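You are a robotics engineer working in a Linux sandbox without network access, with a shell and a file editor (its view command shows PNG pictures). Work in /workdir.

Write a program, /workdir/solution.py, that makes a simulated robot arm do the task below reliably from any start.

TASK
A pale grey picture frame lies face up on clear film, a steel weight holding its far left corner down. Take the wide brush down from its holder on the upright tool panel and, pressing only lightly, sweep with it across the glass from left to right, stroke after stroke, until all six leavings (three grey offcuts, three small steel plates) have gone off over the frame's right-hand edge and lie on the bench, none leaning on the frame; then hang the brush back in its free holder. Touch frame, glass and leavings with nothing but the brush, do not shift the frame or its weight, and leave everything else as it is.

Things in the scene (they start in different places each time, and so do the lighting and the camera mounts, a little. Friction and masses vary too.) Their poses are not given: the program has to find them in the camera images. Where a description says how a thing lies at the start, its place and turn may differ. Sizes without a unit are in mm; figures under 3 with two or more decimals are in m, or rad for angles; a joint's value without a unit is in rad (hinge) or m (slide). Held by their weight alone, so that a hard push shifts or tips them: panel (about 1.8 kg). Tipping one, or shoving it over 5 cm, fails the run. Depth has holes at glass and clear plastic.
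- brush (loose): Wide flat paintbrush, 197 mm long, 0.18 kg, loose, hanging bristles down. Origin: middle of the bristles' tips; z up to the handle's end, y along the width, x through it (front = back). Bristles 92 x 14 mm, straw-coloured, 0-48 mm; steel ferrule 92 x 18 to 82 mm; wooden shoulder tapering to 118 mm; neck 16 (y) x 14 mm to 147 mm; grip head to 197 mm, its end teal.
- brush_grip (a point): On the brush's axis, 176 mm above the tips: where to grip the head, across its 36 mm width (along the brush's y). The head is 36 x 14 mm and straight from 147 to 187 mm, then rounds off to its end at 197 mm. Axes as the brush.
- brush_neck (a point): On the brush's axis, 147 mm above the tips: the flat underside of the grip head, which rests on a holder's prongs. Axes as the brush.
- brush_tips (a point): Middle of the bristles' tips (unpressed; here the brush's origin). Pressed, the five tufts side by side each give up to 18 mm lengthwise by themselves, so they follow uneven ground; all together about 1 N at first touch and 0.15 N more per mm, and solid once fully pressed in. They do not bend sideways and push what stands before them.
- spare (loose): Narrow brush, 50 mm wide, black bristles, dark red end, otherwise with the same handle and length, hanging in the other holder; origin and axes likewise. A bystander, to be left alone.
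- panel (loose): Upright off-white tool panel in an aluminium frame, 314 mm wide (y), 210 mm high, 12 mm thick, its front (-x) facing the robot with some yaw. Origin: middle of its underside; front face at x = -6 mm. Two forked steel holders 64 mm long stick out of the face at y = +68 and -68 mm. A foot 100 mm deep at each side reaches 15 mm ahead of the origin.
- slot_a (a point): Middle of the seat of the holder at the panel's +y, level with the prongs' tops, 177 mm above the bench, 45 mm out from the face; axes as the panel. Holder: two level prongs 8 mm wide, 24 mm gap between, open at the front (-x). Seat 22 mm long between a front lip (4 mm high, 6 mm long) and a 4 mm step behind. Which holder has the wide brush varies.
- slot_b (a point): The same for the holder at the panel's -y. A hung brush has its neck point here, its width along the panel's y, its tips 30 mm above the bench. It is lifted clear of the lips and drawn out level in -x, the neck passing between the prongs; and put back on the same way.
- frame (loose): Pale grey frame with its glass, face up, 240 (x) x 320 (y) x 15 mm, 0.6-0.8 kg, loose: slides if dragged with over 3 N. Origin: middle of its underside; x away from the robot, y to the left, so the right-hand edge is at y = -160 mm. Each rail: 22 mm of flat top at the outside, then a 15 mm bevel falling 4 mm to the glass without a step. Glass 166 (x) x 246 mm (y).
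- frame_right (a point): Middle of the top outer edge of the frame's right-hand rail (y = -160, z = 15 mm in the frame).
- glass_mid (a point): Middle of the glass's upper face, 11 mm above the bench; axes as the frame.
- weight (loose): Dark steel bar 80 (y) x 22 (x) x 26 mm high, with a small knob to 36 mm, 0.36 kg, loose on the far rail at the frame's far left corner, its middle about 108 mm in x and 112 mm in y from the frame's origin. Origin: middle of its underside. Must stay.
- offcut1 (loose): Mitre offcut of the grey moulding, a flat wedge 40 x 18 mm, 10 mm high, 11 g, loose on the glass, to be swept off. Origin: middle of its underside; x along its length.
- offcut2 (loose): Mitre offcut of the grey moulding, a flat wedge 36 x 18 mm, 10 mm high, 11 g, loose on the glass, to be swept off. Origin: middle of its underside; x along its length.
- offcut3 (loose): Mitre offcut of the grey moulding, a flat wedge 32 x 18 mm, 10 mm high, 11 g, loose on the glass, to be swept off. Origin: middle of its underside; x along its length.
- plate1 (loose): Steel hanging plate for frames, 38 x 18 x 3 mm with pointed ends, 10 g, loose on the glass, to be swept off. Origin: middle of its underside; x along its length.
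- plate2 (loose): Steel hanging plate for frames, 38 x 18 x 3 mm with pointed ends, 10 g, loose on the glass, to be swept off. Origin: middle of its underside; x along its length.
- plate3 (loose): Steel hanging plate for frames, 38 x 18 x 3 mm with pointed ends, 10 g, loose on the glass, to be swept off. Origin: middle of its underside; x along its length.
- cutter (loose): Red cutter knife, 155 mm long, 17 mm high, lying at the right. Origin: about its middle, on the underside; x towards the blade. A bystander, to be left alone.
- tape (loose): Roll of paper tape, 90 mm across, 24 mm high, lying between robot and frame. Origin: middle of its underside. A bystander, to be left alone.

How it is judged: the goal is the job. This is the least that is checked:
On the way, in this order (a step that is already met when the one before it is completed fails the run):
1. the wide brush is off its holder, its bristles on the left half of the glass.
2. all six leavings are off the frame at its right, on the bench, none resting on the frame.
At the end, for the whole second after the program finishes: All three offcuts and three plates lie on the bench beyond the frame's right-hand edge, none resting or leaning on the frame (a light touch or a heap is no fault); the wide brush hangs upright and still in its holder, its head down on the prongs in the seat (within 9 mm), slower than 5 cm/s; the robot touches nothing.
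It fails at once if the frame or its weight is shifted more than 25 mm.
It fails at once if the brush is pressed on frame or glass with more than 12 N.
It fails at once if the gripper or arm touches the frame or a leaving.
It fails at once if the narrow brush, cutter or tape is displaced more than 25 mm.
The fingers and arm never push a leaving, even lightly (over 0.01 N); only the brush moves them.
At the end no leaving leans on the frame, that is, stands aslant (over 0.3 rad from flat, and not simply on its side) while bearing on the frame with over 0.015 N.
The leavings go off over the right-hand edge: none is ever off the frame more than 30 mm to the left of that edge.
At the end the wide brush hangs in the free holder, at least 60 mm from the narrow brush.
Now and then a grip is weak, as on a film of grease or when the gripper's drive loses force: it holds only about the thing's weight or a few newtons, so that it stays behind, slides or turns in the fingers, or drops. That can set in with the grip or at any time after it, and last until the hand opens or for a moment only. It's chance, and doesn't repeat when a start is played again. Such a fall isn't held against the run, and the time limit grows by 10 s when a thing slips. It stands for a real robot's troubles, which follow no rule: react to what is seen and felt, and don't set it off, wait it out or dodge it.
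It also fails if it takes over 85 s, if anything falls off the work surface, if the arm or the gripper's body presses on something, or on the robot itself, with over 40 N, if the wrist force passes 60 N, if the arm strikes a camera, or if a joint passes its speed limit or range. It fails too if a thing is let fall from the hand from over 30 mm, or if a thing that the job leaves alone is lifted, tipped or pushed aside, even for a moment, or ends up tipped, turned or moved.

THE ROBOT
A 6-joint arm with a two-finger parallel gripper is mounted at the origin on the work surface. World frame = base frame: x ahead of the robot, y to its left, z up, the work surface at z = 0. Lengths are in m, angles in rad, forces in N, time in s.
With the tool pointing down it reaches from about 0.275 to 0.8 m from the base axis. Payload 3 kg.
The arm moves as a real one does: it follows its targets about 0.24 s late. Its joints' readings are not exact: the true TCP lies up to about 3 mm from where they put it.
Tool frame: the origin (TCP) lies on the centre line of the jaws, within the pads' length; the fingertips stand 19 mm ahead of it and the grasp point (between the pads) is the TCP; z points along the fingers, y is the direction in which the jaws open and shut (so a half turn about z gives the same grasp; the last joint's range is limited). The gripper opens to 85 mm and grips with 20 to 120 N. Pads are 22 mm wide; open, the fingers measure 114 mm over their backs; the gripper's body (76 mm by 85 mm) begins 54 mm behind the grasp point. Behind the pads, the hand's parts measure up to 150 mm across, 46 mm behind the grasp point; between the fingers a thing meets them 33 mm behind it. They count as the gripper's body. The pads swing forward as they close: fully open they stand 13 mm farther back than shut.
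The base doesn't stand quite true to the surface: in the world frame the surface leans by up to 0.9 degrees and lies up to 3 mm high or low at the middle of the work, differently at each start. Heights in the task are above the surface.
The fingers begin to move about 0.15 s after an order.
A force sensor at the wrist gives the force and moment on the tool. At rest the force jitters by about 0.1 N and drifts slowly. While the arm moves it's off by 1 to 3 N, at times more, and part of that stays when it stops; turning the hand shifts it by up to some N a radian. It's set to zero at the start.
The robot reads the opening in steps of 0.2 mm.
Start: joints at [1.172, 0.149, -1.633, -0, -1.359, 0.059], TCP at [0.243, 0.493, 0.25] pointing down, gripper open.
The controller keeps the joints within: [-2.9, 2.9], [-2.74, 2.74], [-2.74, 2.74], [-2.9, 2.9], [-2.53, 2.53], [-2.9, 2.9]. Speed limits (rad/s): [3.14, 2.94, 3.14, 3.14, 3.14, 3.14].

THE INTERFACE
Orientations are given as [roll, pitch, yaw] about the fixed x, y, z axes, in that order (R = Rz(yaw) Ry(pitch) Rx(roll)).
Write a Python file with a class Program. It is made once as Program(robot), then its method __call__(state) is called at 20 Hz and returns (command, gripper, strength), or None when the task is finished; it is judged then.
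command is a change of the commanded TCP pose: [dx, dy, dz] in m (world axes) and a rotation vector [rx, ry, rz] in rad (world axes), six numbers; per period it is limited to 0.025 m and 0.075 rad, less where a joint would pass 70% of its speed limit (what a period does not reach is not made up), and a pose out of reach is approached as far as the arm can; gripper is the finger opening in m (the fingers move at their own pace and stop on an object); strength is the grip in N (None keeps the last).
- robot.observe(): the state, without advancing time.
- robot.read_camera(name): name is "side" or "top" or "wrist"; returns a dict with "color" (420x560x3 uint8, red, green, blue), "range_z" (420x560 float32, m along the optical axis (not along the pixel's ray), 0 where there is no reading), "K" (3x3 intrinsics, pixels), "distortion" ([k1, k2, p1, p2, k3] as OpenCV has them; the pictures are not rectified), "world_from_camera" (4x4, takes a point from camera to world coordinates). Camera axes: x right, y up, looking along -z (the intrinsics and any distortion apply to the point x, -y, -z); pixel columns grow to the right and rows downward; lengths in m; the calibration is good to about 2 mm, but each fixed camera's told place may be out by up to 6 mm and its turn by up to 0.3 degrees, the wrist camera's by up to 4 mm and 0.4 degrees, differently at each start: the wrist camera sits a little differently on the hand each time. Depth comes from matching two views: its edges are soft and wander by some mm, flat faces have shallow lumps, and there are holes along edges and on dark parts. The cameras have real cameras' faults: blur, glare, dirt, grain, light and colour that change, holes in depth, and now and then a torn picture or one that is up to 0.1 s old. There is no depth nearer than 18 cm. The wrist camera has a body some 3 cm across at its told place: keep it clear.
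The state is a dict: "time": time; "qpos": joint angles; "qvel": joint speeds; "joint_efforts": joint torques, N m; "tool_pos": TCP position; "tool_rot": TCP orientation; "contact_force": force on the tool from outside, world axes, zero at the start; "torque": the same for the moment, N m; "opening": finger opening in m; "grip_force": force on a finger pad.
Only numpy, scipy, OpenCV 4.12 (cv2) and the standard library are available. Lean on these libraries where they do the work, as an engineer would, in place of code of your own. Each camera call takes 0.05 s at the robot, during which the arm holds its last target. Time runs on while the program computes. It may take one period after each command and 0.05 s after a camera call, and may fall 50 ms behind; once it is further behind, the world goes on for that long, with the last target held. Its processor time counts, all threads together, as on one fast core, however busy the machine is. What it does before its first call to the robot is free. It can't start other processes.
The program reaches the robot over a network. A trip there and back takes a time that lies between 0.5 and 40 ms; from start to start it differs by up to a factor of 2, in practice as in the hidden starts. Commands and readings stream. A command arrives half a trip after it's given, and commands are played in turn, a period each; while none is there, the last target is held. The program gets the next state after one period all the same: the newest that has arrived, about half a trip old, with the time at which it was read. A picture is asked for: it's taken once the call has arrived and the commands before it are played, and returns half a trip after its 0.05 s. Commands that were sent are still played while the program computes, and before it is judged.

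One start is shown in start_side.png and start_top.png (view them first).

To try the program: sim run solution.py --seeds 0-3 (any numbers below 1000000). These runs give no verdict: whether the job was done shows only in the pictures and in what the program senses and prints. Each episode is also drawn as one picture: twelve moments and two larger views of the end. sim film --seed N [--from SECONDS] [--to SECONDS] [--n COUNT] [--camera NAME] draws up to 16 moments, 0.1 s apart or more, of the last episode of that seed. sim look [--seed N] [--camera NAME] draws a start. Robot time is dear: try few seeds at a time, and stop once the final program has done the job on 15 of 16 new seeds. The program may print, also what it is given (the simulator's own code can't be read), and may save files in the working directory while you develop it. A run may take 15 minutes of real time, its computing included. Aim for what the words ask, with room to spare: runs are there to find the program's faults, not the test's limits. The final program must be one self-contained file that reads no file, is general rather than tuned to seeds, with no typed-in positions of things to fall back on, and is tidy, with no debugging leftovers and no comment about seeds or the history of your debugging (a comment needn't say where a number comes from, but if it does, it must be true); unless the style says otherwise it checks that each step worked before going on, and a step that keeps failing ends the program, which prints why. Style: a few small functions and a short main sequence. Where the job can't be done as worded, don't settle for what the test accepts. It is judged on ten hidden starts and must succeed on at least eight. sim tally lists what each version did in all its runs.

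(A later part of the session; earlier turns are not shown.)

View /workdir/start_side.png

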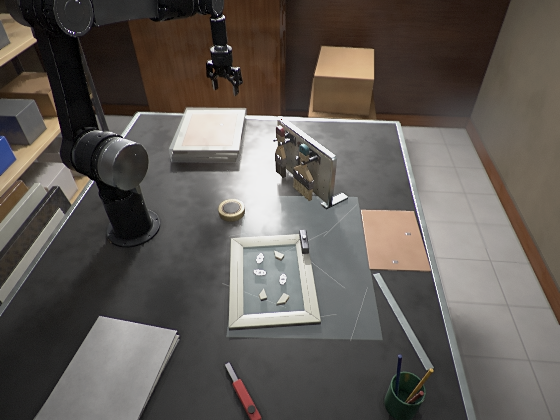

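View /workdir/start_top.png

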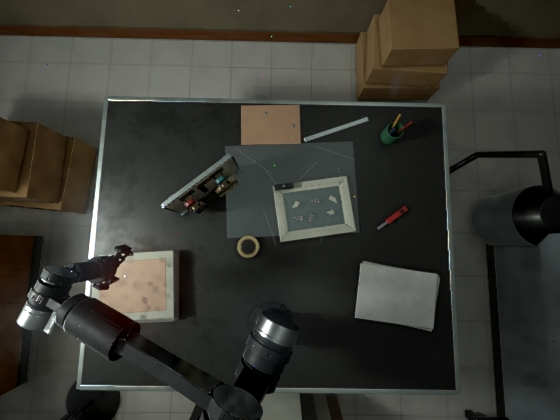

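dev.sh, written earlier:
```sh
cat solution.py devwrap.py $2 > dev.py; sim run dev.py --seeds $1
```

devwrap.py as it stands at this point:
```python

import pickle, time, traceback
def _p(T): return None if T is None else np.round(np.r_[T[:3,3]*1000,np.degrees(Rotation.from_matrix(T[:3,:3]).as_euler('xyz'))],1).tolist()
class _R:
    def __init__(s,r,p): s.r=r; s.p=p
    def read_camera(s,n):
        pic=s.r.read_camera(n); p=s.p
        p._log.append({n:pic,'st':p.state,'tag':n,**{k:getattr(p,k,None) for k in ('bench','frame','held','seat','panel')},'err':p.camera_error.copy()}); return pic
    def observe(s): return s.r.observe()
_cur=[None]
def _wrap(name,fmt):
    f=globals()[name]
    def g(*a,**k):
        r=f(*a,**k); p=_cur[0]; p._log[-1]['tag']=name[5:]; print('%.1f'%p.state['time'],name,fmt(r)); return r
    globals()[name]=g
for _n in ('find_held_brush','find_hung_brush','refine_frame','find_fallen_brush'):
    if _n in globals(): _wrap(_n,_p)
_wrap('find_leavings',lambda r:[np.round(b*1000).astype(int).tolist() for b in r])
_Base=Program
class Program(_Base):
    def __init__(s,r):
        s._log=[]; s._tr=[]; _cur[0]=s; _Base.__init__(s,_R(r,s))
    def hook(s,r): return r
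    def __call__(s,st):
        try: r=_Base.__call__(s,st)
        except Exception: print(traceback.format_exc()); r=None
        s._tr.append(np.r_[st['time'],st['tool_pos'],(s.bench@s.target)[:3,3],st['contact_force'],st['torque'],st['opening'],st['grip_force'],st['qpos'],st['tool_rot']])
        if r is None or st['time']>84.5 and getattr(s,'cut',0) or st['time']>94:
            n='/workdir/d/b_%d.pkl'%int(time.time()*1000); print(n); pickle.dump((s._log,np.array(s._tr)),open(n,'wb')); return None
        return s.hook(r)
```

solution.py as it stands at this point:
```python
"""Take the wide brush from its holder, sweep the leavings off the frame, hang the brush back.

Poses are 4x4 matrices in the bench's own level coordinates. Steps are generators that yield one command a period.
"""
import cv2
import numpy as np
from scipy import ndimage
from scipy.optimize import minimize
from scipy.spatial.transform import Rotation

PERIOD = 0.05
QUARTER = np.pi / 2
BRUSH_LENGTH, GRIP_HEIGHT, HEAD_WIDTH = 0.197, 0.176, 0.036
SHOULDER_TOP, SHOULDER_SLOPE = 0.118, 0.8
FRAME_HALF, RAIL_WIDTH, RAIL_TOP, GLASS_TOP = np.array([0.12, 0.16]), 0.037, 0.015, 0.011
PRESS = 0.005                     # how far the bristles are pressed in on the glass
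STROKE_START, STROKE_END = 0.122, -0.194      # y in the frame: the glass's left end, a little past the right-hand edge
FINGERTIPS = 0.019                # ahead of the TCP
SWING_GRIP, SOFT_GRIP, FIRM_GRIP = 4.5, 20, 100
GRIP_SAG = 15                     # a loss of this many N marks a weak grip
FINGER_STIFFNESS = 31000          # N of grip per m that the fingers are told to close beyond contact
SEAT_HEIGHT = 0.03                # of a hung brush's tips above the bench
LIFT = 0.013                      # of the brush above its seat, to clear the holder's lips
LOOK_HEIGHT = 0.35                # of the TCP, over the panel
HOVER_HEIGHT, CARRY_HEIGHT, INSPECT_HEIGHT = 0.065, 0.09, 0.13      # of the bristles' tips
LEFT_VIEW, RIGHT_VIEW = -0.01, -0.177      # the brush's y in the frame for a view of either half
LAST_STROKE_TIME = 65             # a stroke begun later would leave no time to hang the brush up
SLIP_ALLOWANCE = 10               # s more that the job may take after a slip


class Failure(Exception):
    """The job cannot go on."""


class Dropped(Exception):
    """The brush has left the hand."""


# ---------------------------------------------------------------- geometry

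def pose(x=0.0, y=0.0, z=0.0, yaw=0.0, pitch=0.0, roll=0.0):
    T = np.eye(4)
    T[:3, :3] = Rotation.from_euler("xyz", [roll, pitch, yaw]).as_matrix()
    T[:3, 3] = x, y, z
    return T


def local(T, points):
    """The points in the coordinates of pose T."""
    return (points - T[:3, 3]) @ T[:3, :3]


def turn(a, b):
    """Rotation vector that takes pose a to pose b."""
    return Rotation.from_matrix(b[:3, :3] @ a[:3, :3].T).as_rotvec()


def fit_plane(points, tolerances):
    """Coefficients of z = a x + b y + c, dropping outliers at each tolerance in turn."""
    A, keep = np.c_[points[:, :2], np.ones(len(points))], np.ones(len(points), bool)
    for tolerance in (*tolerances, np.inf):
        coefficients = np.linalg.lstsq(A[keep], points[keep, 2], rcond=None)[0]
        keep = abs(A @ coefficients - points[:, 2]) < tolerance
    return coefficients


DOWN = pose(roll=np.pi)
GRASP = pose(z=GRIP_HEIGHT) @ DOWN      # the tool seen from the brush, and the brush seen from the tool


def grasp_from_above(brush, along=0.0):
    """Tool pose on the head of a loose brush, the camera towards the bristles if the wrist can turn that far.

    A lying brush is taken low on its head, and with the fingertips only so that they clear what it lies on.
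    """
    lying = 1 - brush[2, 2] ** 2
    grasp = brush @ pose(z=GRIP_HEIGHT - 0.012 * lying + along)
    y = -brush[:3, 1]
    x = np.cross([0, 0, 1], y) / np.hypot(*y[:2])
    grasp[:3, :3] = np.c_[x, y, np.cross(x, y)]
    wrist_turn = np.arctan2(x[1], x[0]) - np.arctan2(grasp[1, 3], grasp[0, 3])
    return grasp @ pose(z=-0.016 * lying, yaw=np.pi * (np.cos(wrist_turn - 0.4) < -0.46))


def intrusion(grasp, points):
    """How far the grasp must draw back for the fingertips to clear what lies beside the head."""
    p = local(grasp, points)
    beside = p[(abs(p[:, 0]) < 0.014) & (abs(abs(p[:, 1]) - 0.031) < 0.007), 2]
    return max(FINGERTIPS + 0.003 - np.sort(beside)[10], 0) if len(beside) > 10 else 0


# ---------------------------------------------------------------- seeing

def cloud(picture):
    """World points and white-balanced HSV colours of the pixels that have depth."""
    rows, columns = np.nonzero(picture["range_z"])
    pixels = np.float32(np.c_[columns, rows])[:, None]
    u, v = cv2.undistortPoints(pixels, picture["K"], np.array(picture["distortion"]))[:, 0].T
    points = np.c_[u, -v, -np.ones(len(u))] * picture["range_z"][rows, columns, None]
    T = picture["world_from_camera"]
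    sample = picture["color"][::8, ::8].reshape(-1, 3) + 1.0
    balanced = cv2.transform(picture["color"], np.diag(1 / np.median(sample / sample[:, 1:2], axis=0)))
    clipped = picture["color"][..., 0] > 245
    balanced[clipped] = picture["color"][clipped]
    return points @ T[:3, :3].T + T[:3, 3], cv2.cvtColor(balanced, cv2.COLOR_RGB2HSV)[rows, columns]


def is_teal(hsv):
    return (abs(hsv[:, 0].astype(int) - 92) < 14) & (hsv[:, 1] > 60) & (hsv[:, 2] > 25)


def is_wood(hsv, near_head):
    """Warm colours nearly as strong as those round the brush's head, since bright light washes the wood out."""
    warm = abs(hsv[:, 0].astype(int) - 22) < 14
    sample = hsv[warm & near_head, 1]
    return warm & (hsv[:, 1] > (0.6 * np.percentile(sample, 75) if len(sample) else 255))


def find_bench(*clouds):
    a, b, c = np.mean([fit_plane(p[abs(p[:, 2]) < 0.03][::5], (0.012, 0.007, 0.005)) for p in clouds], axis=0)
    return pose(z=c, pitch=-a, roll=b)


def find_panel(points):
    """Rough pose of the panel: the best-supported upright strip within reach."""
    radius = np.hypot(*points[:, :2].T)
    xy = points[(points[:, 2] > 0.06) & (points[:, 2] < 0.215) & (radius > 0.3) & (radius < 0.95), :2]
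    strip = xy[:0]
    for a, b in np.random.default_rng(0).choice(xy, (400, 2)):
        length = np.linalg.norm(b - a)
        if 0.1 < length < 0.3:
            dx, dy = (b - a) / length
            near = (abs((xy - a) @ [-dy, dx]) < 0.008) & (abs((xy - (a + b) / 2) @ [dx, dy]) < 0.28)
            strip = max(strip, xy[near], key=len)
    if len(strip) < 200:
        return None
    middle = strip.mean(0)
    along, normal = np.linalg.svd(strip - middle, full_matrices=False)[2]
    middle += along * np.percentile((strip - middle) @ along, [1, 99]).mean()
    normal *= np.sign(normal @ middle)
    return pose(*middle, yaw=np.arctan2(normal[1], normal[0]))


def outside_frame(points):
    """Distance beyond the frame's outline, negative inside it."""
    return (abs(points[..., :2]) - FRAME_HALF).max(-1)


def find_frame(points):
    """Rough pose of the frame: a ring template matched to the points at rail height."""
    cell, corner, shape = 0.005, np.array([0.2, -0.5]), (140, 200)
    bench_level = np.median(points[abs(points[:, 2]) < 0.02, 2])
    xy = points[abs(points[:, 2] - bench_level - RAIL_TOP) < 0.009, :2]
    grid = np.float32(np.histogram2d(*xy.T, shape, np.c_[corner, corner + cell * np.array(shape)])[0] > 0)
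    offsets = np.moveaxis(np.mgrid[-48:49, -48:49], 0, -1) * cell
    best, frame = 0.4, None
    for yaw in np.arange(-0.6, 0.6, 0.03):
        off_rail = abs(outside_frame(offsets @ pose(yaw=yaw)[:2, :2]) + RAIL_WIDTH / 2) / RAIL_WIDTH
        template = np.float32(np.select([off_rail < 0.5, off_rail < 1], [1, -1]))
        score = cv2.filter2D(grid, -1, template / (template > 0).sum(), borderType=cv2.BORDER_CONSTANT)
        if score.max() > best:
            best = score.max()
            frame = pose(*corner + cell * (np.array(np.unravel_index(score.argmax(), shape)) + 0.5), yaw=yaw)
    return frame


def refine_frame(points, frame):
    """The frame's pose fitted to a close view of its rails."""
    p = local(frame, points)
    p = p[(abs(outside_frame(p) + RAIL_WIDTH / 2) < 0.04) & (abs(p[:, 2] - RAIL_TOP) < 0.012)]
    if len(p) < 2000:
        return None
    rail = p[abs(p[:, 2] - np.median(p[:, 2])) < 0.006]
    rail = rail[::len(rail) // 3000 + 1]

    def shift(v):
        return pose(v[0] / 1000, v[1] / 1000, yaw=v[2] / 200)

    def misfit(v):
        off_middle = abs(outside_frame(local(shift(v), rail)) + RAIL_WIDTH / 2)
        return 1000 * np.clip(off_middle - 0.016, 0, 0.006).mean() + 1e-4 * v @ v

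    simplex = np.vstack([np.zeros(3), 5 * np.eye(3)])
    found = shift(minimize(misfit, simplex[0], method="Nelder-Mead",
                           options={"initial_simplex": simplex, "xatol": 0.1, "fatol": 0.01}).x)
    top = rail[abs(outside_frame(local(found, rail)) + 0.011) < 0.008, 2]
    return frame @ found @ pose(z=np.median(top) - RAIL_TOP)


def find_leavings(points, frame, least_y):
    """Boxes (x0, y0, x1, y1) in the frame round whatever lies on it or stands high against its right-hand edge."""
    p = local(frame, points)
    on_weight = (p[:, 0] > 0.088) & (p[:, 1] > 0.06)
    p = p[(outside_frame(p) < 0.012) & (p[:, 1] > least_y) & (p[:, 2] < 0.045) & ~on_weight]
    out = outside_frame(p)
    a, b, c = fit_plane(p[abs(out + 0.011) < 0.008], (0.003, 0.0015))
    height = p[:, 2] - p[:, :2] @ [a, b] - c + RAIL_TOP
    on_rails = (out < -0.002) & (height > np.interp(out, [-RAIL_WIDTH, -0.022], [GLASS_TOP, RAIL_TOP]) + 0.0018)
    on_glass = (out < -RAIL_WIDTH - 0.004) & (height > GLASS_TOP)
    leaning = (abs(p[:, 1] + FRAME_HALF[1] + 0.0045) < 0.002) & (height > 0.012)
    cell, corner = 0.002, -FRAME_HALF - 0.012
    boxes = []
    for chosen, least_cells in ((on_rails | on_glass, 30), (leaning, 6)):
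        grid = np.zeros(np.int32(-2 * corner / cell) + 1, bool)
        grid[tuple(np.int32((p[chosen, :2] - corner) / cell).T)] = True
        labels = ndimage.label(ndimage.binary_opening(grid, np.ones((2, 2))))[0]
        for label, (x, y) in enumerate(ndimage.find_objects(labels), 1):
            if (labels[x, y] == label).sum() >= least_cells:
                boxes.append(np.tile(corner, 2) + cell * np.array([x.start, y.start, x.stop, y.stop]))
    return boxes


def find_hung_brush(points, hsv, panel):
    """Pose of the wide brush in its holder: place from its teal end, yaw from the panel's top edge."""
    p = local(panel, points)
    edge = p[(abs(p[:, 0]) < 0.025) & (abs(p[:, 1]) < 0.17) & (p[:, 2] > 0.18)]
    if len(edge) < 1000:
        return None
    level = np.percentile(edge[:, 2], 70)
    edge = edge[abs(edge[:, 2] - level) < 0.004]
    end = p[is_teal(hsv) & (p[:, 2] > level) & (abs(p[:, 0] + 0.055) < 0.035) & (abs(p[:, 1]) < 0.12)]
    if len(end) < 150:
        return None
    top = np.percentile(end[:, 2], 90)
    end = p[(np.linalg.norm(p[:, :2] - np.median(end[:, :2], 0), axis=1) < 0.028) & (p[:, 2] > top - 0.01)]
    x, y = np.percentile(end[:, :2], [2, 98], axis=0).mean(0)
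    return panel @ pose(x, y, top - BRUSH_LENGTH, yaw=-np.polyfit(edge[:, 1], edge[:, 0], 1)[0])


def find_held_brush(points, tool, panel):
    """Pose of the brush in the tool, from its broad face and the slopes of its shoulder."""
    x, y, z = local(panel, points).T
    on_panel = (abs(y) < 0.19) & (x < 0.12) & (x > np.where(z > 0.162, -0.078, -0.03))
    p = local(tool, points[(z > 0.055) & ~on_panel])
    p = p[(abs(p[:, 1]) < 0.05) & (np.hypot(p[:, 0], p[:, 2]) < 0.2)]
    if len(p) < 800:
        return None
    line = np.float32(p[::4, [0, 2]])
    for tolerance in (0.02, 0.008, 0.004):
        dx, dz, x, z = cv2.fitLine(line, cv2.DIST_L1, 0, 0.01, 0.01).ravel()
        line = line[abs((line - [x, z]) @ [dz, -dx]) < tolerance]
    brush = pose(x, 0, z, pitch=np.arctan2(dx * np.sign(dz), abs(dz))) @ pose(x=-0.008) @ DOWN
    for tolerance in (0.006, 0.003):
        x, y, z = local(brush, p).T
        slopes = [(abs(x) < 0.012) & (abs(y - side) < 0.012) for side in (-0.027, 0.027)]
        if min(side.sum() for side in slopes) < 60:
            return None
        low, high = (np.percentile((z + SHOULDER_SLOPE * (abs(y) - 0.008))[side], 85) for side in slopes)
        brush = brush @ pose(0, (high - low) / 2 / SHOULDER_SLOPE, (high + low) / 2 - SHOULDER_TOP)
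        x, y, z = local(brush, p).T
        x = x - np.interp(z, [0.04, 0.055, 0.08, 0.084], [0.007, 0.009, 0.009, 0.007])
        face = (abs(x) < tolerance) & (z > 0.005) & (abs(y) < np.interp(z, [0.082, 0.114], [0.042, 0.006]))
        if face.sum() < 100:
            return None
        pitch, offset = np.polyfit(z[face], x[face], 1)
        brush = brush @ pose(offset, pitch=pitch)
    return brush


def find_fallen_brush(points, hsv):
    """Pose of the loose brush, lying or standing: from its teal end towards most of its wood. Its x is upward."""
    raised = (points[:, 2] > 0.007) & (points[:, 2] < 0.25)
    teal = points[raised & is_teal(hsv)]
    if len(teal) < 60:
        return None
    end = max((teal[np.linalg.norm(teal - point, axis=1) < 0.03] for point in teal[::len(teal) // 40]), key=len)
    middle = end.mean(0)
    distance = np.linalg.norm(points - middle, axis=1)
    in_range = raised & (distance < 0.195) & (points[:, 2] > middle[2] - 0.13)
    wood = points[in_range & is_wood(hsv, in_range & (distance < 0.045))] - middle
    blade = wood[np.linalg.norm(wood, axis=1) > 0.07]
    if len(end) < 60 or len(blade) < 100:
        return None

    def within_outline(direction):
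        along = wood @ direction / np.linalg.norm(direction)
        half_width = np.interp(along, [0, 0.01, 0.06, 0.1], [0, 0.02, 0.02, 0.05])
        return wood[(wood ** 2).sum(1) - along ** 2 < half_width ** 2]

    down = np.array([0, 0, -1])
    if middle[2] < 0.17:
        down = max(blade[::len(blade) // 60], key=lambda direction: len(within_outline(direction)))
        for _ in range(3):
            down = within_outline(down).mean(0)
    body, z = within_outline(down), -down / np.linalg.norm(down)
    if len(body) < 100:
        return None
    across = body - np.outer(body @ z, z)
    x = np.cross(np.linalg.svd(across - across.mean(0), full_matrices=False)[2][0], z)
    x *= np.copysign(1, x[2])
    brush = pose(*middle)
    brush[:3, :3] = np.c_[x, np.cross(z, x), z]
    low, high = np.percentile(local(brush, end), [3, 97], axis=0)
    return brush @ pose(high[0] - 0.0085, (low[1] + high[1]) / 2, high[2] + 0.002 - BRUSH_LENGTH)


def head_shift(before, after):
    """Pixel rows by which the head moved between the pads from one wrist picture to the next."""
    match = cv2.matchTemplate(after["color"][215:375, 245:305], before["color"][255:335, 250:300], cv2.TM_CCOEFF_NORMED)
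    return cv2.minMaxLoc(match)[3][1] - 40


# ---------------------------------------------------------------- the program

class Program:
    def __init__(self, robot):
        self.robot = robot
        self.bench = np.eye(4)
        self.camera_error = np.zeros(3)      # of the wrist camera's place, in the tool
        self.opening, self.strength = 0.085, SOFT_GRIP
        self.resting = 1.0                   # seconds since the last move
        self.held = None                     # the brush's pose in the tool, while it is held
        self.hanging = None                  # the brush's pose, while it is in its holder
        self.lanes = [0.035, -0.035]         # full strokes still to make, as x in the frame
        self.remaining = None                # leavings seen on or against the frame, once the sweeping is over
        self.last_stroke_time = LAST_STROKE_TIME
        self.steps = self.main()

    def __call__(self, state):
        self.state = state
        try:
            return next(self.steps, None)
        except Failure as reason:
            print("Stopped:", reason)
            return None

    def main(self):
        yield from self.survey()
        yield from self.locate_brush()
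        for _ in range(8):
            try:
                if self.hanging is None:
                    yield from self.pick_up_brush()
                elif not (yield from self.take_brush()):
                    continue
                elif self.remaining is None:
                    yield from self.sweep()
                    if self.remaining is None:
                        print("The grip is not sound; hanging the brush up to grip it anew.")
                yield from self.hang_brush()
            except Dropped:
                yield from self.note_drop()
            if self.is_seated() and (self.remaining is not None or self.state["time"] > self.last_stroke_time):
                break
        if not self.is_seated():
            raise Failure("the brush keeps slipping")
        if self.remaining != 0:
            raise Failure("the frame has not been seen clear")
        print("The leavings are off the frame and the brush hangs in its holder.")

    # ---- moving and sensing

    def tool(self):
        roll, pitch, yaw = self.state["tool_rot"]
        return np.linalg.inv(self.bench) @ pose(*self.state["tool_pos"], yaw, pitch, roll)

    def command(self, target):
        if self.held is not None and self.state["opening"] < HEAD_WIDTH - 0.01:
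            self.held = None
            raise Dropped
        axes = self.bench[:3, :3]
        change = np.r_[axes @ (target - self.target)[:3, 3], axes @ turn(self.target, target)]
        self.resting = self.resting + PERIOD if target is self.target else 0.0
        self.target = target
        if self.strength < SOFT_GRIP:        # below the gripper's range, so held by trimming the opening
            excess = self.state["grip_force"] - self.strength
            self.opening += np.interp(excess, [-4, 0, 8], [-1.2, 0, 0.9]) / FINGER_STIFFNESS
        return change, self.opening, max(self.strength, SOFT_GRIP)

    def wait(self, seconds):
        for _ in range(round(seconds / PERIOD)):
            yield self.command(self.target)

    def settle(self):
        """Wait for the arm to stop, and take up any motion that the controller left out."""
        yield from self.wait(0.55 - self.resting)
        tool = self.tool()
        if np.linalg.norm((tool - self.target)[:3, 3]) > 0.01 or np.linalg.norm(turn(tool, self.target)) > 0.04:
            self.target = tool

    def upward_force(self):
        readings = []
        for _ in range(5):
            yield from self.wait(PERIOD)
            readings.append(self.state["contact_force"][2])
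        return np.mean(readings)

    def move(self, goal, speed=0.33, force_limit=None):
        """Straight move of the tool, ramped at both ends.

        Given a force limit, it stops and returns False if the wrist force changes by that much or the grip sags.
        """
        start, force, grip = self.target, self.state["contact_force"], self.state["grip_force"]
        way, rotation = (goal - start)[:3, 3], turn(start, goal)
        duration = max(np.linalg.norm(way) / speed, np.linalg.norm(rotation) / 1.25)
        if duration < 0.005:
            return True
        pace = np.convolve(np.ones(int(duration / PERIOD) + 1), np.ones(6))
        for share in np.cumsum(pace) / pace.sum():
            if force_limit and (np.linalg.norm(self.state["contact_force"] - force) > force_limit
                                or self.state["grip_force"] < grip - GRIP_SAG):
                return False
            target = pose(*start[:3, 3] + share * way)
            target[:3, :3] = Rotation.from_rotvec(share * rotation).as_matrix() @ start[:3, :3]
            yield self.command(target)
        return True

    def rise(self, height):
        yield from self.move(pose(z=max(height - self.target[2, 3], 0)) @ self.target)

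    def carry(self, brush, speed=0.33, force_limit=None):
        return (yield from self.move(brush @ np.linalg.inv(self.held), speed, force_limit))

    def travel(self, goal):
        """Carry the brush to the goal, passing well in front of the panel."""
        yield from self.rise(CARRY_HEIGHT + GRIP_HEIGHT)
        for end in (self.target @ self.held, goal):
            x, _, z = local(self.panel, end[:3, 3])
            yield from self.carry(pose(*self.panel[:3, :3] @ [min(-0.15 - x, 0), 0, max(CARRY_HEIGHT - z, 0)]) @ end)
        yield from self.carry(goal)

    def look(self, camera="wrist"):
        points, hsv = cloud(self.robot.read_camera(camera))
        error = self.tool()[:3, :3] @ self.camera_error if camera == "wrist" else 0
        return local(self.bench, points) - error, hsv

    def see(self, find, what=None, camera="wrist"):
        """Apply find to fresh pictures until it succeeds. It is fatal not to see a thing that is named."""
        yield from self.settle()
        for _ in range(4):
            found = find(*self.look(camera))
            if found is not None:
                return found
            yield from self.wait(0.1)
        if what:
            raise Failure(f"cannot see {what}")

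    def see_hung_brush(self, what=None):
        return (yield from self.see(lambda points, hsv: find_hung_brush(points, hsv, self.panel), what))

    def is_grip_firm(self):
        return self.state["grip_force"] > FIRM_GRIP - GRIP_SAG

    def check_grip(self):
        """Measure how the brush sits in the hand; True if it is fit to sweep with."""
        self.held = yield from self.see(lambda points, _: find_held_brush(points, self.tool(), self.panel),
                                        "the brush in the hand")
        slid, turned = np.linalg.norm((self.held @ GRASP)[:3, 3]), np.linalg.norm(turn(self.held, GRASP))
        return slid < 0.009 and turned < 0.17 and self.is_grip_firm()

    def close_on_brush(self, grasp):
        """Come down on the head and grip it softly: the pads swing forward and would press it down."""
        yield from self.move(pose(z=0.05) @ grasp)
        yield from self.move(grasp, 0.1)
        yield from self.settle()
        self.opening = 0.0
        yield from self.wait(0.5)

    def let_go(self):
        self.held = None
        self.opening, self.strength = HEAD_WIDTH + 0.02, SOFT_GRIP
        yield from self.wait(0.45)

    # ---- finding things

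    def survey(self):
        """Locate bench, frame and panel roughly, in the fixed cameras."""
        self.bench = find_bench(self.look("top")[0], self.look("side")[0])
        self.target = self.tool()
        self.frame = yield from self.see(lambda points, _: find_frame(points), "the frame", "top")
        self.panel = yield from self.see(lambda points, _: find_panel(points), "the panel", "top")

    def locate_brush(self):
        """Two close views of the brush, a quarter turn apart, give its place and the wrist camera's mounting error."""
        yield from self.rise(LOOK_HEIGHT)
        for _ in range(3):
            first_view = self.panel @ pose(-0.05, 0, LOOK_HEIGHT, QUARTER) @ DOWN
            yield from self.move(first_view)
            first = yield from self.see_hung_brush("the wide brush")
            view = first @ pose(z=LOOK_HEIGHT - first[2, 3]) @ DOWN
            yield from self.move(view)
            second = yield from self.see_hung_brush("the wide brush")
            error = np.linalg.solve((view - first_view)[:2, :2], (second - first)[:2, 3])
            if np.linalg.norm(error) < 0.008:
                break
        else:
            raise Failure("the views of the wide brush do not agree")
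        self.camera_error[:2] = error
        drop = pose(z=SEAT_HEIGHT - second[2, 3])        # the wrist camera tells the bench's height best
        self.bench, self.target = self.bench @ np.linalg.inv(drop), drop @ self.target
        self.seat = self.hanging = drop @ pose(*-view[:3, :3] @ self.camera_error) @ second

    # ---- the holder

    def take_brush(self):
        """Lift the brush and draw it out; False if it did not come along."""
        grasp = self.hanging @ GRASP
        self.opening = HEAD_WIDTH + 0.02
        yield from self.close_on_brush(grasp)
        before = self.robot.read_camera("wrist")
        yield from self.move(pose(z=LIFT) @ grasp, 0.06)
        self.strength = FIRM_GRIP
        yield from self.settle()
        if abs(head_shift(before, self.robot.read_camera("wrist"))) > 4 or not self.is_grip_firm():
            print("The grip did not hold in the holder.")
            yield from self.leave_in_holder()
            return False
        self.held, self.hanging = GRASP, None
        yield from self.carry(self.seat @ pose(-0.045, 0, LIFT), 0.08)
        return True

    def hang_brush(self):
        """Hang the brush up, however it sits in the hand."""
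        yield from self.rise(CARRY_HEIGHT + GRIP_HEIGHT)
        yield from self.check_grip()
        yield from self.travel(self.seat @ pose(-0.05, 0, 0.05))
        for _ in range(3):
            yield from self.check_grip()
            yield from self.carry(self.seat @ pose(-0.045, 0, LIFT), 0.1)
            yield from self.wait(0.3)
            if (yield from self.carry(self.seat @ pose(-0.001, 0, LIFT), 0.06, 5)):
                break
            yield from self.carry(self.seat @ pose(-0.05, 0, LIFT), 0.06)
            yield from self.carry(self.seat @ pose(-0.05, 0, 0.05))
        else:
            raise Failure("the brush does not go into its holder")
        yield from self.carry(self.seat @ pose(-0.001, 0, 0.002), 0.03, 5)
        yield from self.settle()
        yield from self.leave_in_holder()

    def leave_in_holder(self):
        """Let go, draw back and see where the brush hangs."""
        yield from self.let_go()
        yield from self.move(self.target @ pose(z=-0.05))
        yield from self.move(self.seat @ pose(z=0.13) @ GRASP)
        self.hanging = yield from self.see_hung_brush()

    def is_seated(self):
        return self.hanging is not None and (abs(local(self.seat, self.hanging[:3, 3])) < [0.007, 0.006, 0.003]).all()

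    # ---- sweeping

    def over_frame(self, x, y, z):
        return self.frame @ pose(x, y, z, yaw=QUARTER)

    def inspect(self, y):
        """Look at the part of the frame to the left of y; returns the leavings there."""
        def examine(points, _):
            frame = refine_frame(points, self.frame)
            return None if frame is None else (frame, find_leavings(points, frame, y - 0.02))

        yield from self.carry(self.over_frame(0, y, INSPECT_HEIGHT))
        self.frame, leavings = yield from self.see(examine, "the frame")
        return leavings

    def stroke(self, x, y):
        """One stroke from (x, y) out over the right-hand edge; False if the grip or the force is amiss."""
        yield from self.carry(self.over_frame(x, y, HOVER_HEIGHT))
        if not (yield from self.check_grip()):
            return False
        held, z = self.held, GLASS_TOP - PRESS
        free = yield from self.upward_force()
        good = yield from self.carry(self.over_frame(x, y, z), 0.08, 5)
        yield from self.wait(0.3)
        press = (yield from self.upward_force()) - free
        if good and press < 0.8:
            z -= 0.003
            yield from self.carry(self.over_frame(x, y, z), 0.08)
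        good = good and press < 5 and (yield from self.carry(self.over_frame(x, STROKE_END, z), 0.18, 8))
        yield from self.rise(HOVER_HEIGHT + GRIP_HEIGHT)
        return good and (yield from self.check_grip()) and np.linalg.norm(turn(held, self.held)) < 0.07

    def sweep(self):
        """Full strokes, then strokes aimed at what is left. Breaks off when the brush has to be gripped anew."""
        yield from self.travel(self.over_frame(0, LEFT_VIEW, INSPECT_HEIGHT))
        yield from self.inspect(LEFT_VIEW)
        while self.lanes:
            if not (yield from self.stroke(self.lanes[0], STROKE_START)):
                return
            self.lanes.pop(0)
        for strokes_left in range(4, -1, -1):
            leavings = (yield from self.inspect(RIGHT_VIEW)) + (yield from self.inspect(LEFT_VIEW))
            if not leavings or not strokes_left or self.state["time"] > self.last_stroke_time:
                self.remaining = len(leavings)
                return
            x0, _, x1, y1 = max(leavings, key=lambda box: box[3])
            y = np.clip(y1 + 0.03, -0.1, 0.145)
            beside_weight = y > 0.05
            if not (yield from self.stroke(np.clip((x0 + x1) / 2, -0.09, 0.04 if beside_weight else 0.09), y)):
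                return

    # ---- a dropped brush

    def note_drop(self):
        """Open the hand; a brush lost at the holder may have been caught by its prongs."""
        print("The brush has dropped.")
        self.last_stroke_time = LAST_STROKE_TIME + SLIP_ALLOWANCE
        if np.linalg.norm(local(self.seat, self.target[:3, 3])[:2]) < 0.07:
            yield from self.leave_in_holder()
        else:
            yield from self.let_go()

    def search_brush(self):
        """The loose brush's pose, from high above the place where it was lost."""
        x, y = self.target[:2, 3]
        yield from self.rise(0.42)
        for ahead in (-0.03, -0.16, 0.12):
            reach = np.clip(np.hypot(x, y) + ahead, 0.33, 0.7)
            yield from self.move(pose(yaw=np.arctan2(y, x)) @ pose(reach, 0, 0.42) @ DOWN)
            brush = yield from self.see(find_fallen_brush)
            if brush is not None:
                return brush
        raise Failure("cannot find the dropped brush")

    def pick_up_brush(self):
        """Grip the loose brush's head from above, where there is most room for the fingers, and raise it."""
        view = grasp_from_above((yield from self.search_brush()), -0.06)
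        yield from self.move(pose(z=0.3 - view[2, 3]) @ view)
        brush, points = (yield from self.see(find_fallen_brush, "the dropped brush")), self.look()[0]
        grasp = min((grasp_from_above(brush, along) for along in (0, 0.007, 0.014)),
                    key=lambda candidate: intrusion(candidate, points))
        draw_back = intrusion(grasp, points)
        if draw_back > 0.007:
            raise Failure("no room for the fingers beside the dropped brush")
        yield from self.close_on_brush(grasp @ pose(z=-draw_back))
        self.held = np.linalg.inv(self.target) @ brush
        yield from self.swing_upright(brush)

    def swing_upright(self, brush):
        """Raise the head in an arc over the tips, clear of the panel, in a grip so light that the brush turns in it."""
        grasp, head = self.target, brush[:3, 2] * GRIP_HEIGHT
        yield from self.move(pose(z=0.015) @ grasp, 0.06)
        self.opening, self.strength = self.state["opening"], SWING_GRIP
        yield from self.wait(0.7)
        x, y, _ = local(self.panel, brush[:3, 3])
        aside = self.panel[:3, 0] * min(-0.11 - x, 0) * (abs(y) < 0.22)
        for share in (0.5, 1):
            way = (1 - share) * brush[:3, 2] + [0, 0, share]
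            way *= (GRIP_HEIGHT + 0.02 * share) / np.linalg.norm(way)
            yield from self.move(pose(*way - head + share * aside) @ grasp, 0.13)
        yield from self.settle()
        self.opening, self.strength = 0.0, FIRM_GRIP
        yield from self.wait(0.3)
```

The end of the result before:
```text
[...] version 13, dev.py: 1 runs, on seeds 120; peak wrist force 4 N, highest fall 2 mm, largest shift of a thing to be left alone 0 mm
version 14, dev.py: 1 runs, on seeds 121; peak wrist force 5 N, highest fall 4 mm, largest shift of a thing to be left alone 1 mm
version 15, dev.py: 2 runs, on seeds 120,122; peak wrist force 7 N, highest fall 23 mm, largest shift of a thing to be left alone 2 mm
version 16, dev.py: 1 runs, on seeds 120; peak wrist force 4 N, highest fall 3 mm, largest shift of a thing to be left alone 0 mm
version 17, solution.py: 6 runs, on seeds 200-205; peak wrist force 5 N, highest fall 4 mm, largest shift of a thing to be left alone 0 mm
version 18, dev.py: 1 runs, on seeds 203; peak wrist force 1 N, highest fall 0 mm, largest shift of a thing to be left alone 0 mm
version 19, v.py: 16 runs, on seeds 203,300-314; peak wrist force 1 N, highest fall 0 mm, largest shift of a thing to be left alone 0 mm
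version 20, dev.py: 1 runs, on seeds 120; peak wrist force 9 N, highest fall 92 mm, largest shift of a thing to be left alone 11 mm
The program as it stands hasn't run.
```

```bash
cd /workdir && sed -n '276,374p;643,720p' solution.py; cat > t3.py <<'E'
from solution import *
import pickle,glob,time
def tl(st): r,p,y=st['tool_rot']; return pose(*st['tool_pos'],y,p,r)
for f in sorted(glob.glob('*/b_*'),key=lambda s:s.split('/')[1]):
    L,tr=pickle.load(open(f,'rb'))
    if 'err' not in L[0] or 'panel' not in L[0]: continue
    out=[]
    for d in L:
        if d['tag']!='held_brush': continue
        B=d['bench']; tool=np.linalg.inv(B)@tl(d['st']); P=local(B,cloud(d['wrist'])[0])-tool[:3,:3]@d['err']; H=find_held_brush(P,tool,d['panel'])
        out.append('None' if H is None else '%.1f,%.1f'%(*(H@GRASP)[[1,2],3]*1000,))
    print(f[-10:],*out)
E
python3 t3.py
```

```text
        along = wood @ direction / np.linalg.norm(direction)
        half_width = np.interp(along, [0, 0.01, 0.06, 0.1], [0, 0.02, 0.02, 0.05])
        return wood[(wood ** 2).sum(1) - along ** 2 < half_width ** 2]

    down = np.array([0, 0, -1])
    if middle[2] < 0.17:
        down = max(blade[::len(blade) // 60], key=lambda direction: len(within_outline(direction)))
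        for _ in range(3):
            down = within_outline(down).mean(0)
    body, z = within_outline(down), -down / np.linalg.norm(down)
    if len(body) < 100:
        return None
    across = body - np.outer(body @ z, z)
    x = np.cross(np.linalg.svd(across - across.mean(0), full_matrices=False)[2][0], z)
    x *= np.copysign(1, x[2])
    brush = pose(*middle)
    brush[:3, :3] = np.c_[x, np.cross(z, x), z]
    low, high = np.percentile(local(brush, end), [3, 97], axis=0)
    return brush @ pose(high[0] - 0.0085, (low[1] + high[1]) / 2, high[2] + 0.002 - BRUSH_LENGTH)


def head_shift(before, after):
    """Pixel rows by which the head moved between the pads from one wrist picture to the next."""
    match = cv2.matchTemplate(after["color"][215:375, 245:305], before["color"][255:335, 250:300], cv2.TM_CCOEFF_NORMED)
    return cv2.minMaxLoc(match)[3][1] - 40


# ---------------------------------------------------------------- the program

class Program:
    def __init__(self, robot):
        self.robot = robot
        self.bench = np.eye(4)
        self.camera_error = np.zeros(3)      # of the wrist camera's place, in the tool
        self.opening, self.strength = 0.085, SOFT_GRIP
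        self.resting = 1.0                   # seconds since the last move
        self.held = None                     # the brush's pose in the tool, while it is held
        self.hanging = None                  # the brush's pose, while it is in its holder
        self.lanes = [0.035, -0.035]         # full strokes still to make, as x in the frame
        self.remaining = None                # leavings seen on or against the frame, once the sweeping is over
        self.last_stroke_time = LAST_STROKE_TIME
        self.steps = self.main()

    def __call__(self, state):
        self.state = state
        try:
            return next(self.steps, None)
        except Failure as reason:
            print("Stopped:", reason)
            return None

    def main(self):
        yield from self.survey()
        yield from self.locate_brush()
        for _ in range(8):
            try:
                if self.hanging is None:
                    yield from self.pick_up_brush()
                elif not (yield from self.take_brush()):
                    continue
                elif self.remaining is None:
                    yield from self.sweep()
                    if self.remaining is None:
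                        print("The grip is not sound; hanging the brush up to grip it anew.")
                yield from self.hang_brush()
            except Dropped:
                yield from self.note_drop()
            if self.is_seated() and (self.remaining is not None or self.state["time"] > self.last_stroke_time):
                break
        if not self.is_seated():
            raise Failure("the brush keeps slipping")
        if self.remaining != 0:
            raise Failure("the frame has not been seen clear")
        print("The leavings are off the frame and the brush hangs in its holder.")

    # ---- moving and sensing

    def tool(self):
        roll, pitch, yaw = self.state["tool_rot"]
        return np.linalg.inv(self.bench) @ pose(*self.state["tool_pos"], yaw, pitch, roll)

    def command(self, target):
        if self.held is not None and self.state["opening"] < HEAD_WIDTH - 0.01:
            self.held = None
            raise Dropped
        axes = self.bench[:3, :3]
        change = np.r_[axes @ (target - self.target)[:3, 3], axes @ turn(self.target, target)]
        self.resting = self.resting + PERIOD if target is self.target else 0.0
        self.target = target
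        if self.strength < SOFT_GRIP:        # below the gripper's range, so held by trimming the opening
            excess = self.state["grip_force"] - self.strength
            self.opening += np.interp(excess, [-4, 0, 8], [-1.2, 0, 0.9]) / FINGER_STIFFNESS
        return change, self.opening, max(self.strength, SOFT_GRIP)

    def wait(self, seconds):
        for _ in range(round(seconds / PERIOD)):
            yield self.command(self.target)

    def settle(self):
        yield from self.wait(0.3)
938311.pkl -0.2,1.5 -0.4,1.4
015730.pkl -0.2,0.0 0.3,0.8 -0.3,-0.0 -0.3,-0.0 -0.3,-0.0 -0.1,-0.0 -0.3,0.0 -0.3,0.3
145413.pkl -0.1,0.1 -0.2,0.0 -0.2,-0.0 -0.3,0.1
147710.pkl -0.3,0.6 -0.5,3.9 -0.3,3.8 -0.1,4.0
147760.pkl -0.6,1.2 -0.6,1.2 -0.0,1.5 -0.6,1.4
152944.pkl -0.4,1.2 -0.2,1.2 -0.2,1.2 0.1,1.2
356361.pkl
370296.pkl -1.0,0.8
370710.pkl -0.7,0.6
371843.pkl 0.0,0.3
546743.pkl -1.1,0.3 -0.8,0.2 -0.9,0.3 -0.3,0.3 -0.4,0.3 -0.4,0.2
594642.pkl -0.9,0.5 -0.2,18.1 -0.3,18.3 -0.6,0.5 -0.7,0.4 -0.6,0.5 -0.7,0.5 -0.5,0.4 -0.5,0.5
832976.pkl 0.5,0.5 0.5,0.4 0.7,0.4 0.5,0.3 0.4,0.5 0.4,0.4 0.4,0.5 0.3,0.4
833017.pkl 0.6,0.3 0.5,-0.0 0.5,0.2 0.5,0.4 0.5,0.3 0.5,0.1 0.5,0.2 0.5,0.2
869338.pkl -0.7,0.4 -0.7,0.2 -0.4,0.3 -0.7,0.2 -1.0,0.5 -0.7,0.2 -0.7,0.5 -0.7,0.2 -0.7,0.3 -0.7,0.1 -0.9,0.4 -0.8,0.2 -0.8,0.3 -0.8,0.2 -0.8,0.4 -0.4,0.4
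980322.pkl -1.1,0.7 -1.2,0.4 -1.3,0.4 -1.3,0.4 -1.5,0.4 -1.2,0.5 -1.8,11.1
012470.pkl 0.1,22.5 0.1,22.5 -0.9,0.7 -0.9,0.7 -0.9,0.7 -1.1,0.8 -0.8,0.8 -1.0,0.8
014176.pkl 0.3,3.3 0.2,3.4 0.3,0.5 0.3,0.4 0.4,0.5 0.3,0.4 0.2,0.4 0.3,0.5
047079.pkl 0.7,19.7 0.8,19.8 -0.3,0.4 -0.0,0.4 -0.3,0.3 -0.2,0.3 -0.7,0.3 -0.0,0.5
213695.pkl 0.5,0.6 0.4,0.5 0.4,0.4 0.5,7.5 0.5,7.3 0.5,0.3 0.5,0.2 0.5,0.1 0.3,0.3
225268.pkl 0.7,0.7 0.7,0.7 0.6,0.7 1.0,9.7 1.1,9.9 0.3,0.7 0.6,0.7 0.8,0.7 0.8,0.7
263607.pkl -1.3,0.7 -1.3,0.6 -1.1,0.6 -0.8,5.3 -0.3,5.9 -1.1,2.9 -1.1,2.8 -1.2,2.7 -1.3,2.6 -1.2,2.7 -1.1,2.6 -1.3,2.6
419025.pkl -0.9,0.3 -1.0,0.0 -1.1,0.1 -1.1,0.1 -1.2,8.2 -1.2,8.3 -1.4,-0.8 -1.0,-0.8
436436.pkl -1.1,0.8 -1.0,0.8 -1.1,0.7 -0.8,11.2 -1.0,11.3 -1.1,0.7 -1.2,0.5 -1.1,0.5 -1.0,0.6
452768.pkl 1.2,0.4 0.1,2.9 0.1,3.0 0.8,0.4 0.8,0.8 0.9,0.9 0.8,1.1 0.5,2.3 0.5,2.5 0.6,2.3
143811.pkl 0.2,0.2
209054.pkl -0.9,1.0 -1.0,0.8 -1.0,0.7 -1.1,1.2 -1.2,0.9 -1.0,0.8
355661.pkl 0.4,0.4 0.2,0.2 0.3,0.3 0.2,0.1 0.1,0.3 0.1,0.3
425472.pkl 0.3,0.9 0.3,6.8 0.2,6.5 0.4,0.6 0.3,3.8 0.4,4.1 0.3,6.1 0.4,6.3 0.2,6.2 0.2,0.7 0.3,0.8 0.5,0.7 0.3,0.8
505426.pkl -0.2,0.4
648092.pkl
905920.pkl 0.0,3.9 -0.0,4.0 -0.1,0.2 -0.0,0.2 -0.3,0.2 -0.0,0.1 0.0,0.2 -0.1,0.0 -0.1,0.3 3.7,3.3 -0.2,0.2 -0.7,1.2 -0.3,0.3
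```

```bash
cd /workdir && python3 - <<'E'
import re
s=open('solution.py').read()
old=s[s.index("        low, high = (np.percentile((z + SHOULDER_SLOPE"):s.index("        x, y, z = local(brush, p).T\n        x = x - np.interp")]
new='''        tops = [np.percentile((z + SHOULDER_SLOPE * (abs(y) - 0.008))[side], 85) for side in slopes]
        brush = brush @ pose(z=max(np.mean(tops), max(tops) - 0.001) - SHOULDER_TOP)      # depth holes only lower a top
'''
s=s.replace(old,new)
s=s.replace('"""Pose of the brush in the tool, from its broad face and the slopes of its shoulder."""','"""Pose of the brush in the tool, from its broad face and the slopes of its shoulder. The pads centre it in y."""')
s=s.replace("np.linalg.norm(error) < 0.008","np.linalg.norm(error) < 0.01")
open('solution.py','w').write(s)
E
python3 t3.py | cut -c1-150
cat > t4.py <<'E'
from solution import *
import pickle,glob,time
def tl(st): r,p,y=st['tool_rot']; return pose(*st['tool_pos'],y,p,r)
for f in sorted(glob.glob('*/b_*'),key=lambda s:s.split('/')[1]):
    L,tr=pickle.load(open(f,'rb'))
    if 'err' not in L[0] or 'panel' not in L[0]: continue
    out=[]
    for d in [d for d in L if d['tag']=='hung_brush'][1:]:
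        B=d['bench']; tool=np.linalg.inv(B)@tl(d['st']); P,hsv=cloud(d['wrist']);P=local(B,P)-tool[:3,:3]@d['err']; H=find_hung_brush(P,hsv,d['panel'])
        if H is None: out.append('None'); continue
        p=local(d['panel'],P); edge = p[(abs(p[:, 0]) < 0.025) & (abs(p[:, 1]) < 0.17) & (p[:, 2] > 0.18)]
        level = np.percentile(edge[:, 2], 70);edge = edge[abs(edge[:, 2] - level) < 0.004]
        x,y,z=local(d['panel'],H[:3,3])
        out.append('%.1f/%.1f'%((x-np.polyval(np.polyfit(edge[:,1],edge[:,0],1),y))*1000,(z-level)*1000))
    print(f[-10:],*out)
E
python3 t4.py
```

```text
938311.pkl -0.0,1.5 -0.0,1.4
015730.pkl -0.0,0.0 -0.0,0.8 -0.0,0.0 -0.0,-0.0 -0.0,-0.0 -0.0,-0.0 -0.0,0.0 -0.0,0.3
145413.pkl -0.0,0.1 -0.0,0.0 -0.0,-0.0 -0.0,0.1
147710.pkl -0.0,0.6 -0.0,3.9 -0.0,3.8 -0.0,4.0
147760.pkl -0.0,1.2 -0.0,1.2 -0.0,1.5 -0.0,1.4
152944.pkl -0.0,1.2 -0.0,1.2 -0.0,1.2 -0.0,1.2
356361.pkl
370296.pkl -0.0,0.8
370710.pkl -0.0,0.7
371843.pkl -0.0,0.3
546743.pkl -0.0,0.3 -0.0,0.2 -0.0,0.3 -0.0,0.3 -0.0,0.3 -0.0,0.2
594642.pkl -0.0,0.6 -0.0,18.1 -0.0,18.3 -0.0,0.5 -0.0,0.4 -0.0,0.5 -0.0,0.5 -0.0,0.4 -0.0,0.5
832976.pkl -0.0,0.5 -0.0,0.4 -0.0,0.4 -0.0,0.4 -0.0,0.5 -0.0,0.4 -0.0,0.5 -0.0,0.4
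833017.pkl -0.0,0.2 -0.0,-0.0 -0.0,0.2 -0.0,0.4 -0.0,0.3 -0.0,0.1 -0.0,0.2 -0.0,0.2
869338.pkl -0.0,0.4 -0.0,0.2 -0.0,0.3 -0.0,0.2 -0.0,0.5 -0.0,0.2 -0.0,0.5 -0.0,0.3 -0.0,0.4 -0.0,0.1 -0.0,0.5 -0.0,0.3 -0.0,0.3 -0.0,0.3 -0.0,0.4 -0.0
980322.pkl -0.0,0.7 -0.0,0.4 -0.0,0.4 -0.0,0.3 -0.0,0.1 -0.0,0.5 -0.0,10.6
012470.pkl -0.0,22.5 -0.0,22.5 -0.0,0.7 -0.0,0.7 -0.0,0.8 -0.0,0.8 -0.0,0.8 -0.0,0.8
014176.pkl -0.0,3.3 -0.0,3.4 -0.0,0.5 -0.0,0.4 -0.0,0.5 -0.0,0.4 -0.0,0.4 -0.0,0.5
047079.pkl -0.0,19.7 -0.0,19.8 -0.0,0.4 -0.0,0.4 -0.0,0.4 -0.0,0.4 -0.0,0.4 -0.0,0.5
213695.pkl -0.0,0.6 -0.0,0.5 -0.0,0.4 -0.0,7.5 -0.0,7.3 -0.0,0.3 -0.0,0.2 -0.0,0.1 -0.0,0.3
225268.pkl -0.0,0.7 -0.0,0.7 -0.0,0.7 -0.0,9.7 -0.0,10.0 -0.0,0.7 -0.0,0.7 -0.0,0.7 -0.0,0.7
263607.pkl -0.0,0.6 -0.0,0.5 -0.0,0.6 -0.0,5.2 -0.0,5.9 -0.0,2.9 -0.0,2.8 -0.0,2.8 -0.0,2.5 -0.0,2.6 -0.0,2.6 -0.0,2.5
419025.pkl -0.0,0.3 -0.0,0.0 -0.0,0.2 -0.0,0.1 -0.0,8.2 -0.0,8.2 -0.0,-0.9 -0.0,-0.8
436436.pkl -0.0,0.8 -0.0,0.9 -0.0,0.7 -0.0,11.2 -0.0,11.3 -0.0,0.7 -0.0,0.5 -0.0,0.5 -0.0,0.6
452768.pkl -0.0,0.3 -0.0,2.9 -0.0,3.0 -0.0,0.4 -0.0,0.8 -0.0,0.9 -0.0,1.1 -0.0,2.3 -0.0,2.5 -0.0,2.3
143811.pkl -0.0,0.2
209054.pkl -0.0,1.1 -0.0,0.8 -0.0,0.7 -0.0,1.2 -0.0,0.9 -0.0,0.9
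355661.pkl -0.0,0.4 -0.0,0.2 -0.0,0.3 -0.0,0.1 -0.0,0.3 -0.0,0.3
425472.pkl -0.0,0.9 -0.0,6.9 -0.0,6.5 -0.0,0.6 -0.0,3.8 -0.0,4.1 -0.0,6.1 -0.0,6.3 -0.0,6.2 -0.0,0.7 -0.0,0.8 -0.0,0.7 -0.0,0.8
505426.pkl -0.0,0.4
648092.pkl
905920.pkl -0.0,3.9 -0.0,4.0 -0.0,0.2 -0.0,0.2 -0.0,0.2 -0.0,0.1 -0.0,0.2 -0.0,0.0 -0.0,0.3 -0.0,1.2 -0.0,0.2 -0.0,1.3 -0.0,0.3
938311.pkl -55.0/-179.5
015730.pkl -55.3/-181.1 None None None None
145413.pkl -54.9/-181.1 -54.0/-180.9
147710.pkl -55.1/-180.3 -56.1/-180.3
147760.pkl -54.7/-179.7 -54.4/-179.8
152944.pkl -54.3/-180.1 -53.8/-177.1
356361.pkl -54.1/-180.4
370296.pkl -54.7/-180.0
370710.pkl -54.5/-180.1
371843.pkl -54.2/-180.6
546743.pkl -54.1/-180.5 -52.1/-180.4
594642.pkl -54.5/-180.1 -51.8/-179.7 -52.7/-179.8
832976.pkl -55.0/-180.5 -54.2/-180.5
833017.pkl -55.2/-180.3 -53.6/-180.2
869338.pkl -55.0/-180.7 -54.0/-180.5
980322.pkl -54.7/-180.9 -51.4/-180.7
012470.pkl -54.1/-180.6 -52.6/-180.6 -52.9/-180.5
014176.pkl -55.1/-180.1 -53.4/-180.3 -52.3/-180.2 -53.0/-180.2
047079.pkl -54.9/-179.6 -53.6/-179.6 -53.6/-179.6 -53.6/-179.5 -54.1/-179.7
213695.pkl -54.9/-179.9 -53.1/-180.0 -53.2/-179.9
225268.pkl -55.0/-180.1 -53.7/-180.1 -52.4/-180.1 -54.3/-180.2
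263607.pkl -54.7/-180.4 -46.8/-176.4 -52.7/-180.5 -52.9/-180.4
419025.pkl -54.9/-180.9 -53.8/-177.6 -52.3/-180.8
436436.pkl -54.5/-180.5 -52.5/-180.4 -52.9/-180.4
452768.pkl -54.4/-180.4 -52.9/-180.1 -47.1/-175.9 -51.7/-180.1
143811.pkl -55.3/-179.7
209054.pkl -52.5/-180.7 -54.4/-180.6 -55.0/-180.5
355661.pkl -55.3/-179.7 -54.9/-179.7 -54.0/-179.5 -55.2/-179.8 -57.3/-179.8
425472.pkl -54.9/-180.0 -54.4/-179.9 -54.8/-180.0
505426.pkl -55.3/-179.7
648092.pkl -54.5/-179.6 -54.3/-179.5 -55.3/-179.6 -55.0/-179.8 -54.7/-179.7 -54.9/-179.8
905920.pkl -55.2/-179.8 -54.7/-180.0 -54.9/-179.8 -60.9/-175.4
```

```bash
cd /workdir && python3 - <<'E'
s=open('solution.py').read()
def rep(a,b):
    global s
    assert s.count(a)==1,a
    s=s.replace(a,b)
rep('''    """Pose of the wide brush in its holder: place from its teal end, yaw from the panel's top edge."""''',
    '''    """Poses of the wide brush in its holder, from its teal end, and of its seat, from the panel's top edge."""''')
rep('''    return panel @ pose(x, y, top - BRUSH_LENGTH, yaw=-np.polyfit(edge[:, 1], edge[:, 0], 1)[0])
''','''    slope, edge_x = np.polyfit(edge[:, 1], edge[:, 0], 1)
    return (panel @ pose(x, y, top - BRUSH_LENGTH, yaw=-slope),
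            panel @ pose(edge_x + slope * y - SEAT_OUT, y, level - PANEL_HEIGHT + SEAT_HEIGHT, yaw=-slope))
''')
rep('''SEAT_HEIGHT = 0.03                # of a hung brush's tips above the bench
''','''PANEL_HEIGHT = 0.21
SEAT_HEIGHT, SEAT_OUT = 0.03, 0.054       # of a hung brush's tips: above the bench, in front of the panel's top edge
''')
rep('first = yield from self.see_hung_brush(','first, _ = yield from self.see_hung_brush(')
rep('second = yield from self.see_hung_brush(','second, _ = yield from self.see_hung_brush(')
rep('''        self.hanging = yield from self.see_hung_brush()
''','''        self.hanging, seat = (yield from self.see_hung_brush()) or (None, self.seat)
        if not self.is_seated():             # the panel may have been nudged
            self.seat = seat
''')
open('solution.py','w').write(s)
w=open('devwrap.py').read()
w=w.replace("def _p(T): return None","def _p(T): return [_p(t) for t in T] if isinstance(T,tuple) else None")
open('devwrap.py','w').write(w)
E
awk 'length>120' solution.py; cat h.py | head -3; bash dev.sh 120 h.py
```

```text
TIMES=[17.0]

_P2=Program
seed 120: ran (73.72 s, 0.08 s of it while the program computed)
  peaks (forces smoothed over 0.04 s; joint_speed as a share of its limit): {'wrist_N': 4.93, 'joint_speed': 0.48}
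  printed:
    2.6 find_hung_brush [[484.3, 473.2, 36.4, 0.0, 0.0, 27.9], [484.1, 473.1, 35.9, 0.0, 0.0, 27.9]]
    4.7 find_hung_brush [[486.6, 475.5, 35.7, 0.0, 0.0, 27.7], [487.8, 476.2, 35.5, 0.0, 0.0, 27.7]]
    test drop at 17.0
    12.5 refine_frame [566.9, -67.6, -2.2, 0.0, 0.0, 3.7]
    12.5 find_leavings [[-54, -28, -34, 12], [-34, 76, -8, 92], [10, 40, 34, 68], [24, -30, 48, 8]]
    13.9 find_held_brush [-0.4, 0.0, 176.3, 180.0, -0.0, 0.0]
    The brush has dropped.
    21.3 find_fallen_brush [624.0, -169.6, 26.5, 156.7, -82.5, -70.5]
    23.6 find_fallen_brush [618.6, -168.2, 26.5, 166.6, -82.8, -79.1]
    32.4 find_held_brush [45.0, 0.0, 169.6, 180.0, 18.6, 0.0]
    35.6 find_held_brush [45.7, 0.0, 169.5, 180.0, 18.9, 0.0]
    40.8 find_hung_brush [[486.8, 474.2, 30.0, 0.0, 0.0, 27.7], [487.6, 474.6, 30.1, 0.0, 0.0, 27.7]]
    48.5 refine_frame [567.0, -67.1, -2.2, 0.0, 0.0, 3.8]
    48.5 find_leavings [[-54, -28, -34, 12], [-36, 60, -12, 94]]
    49.9 find_held_brush [-0.4, 0.0, 176.2, 180.0, -0.1, 0.0]
    54.8 find_held_brush [1.3, 0.0, 176.1, 180.0, 0.6, 0.0]
    56.7 find_held_brush [1.3, 0.0, 176.5, 180.0, 0.4, 0.0]
    61.6 find_held_brush [1.7, 0.0, 176.1, 180.0, 0.7, 0.0]
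    62.7 refine_frame [567.9, -66.3, -2.8, 0.0, 0.0, 3.4]
    62.7 find_leavings []
    64.1 refine_frame [567.4, -67.9, -2.3, 0.0, 0.0, 3.8]
    64.1 find_leavings []
    64.1 find_held_brush [1.9, 0.0, 176.4, 180.0, 0.7, 0.0]
    67.2 find_held_brush [1.1, 0.0, 176.2, 180.0, 0.6, 0.0]
    72.3 find_hung_brush [[485.9, 473.7, 30.0, 0.0, 0.0, 27.5], [487.8, 474.7, 29.8, 0.0, 0.0, 27.5]]
    The leavings are off the frame and the brush hangs in its holder.
    /workdir/d/b_1799217115621.pkl
seed 120 drawn, picture: /workdir/pics/film_80_120.png
1 run
```

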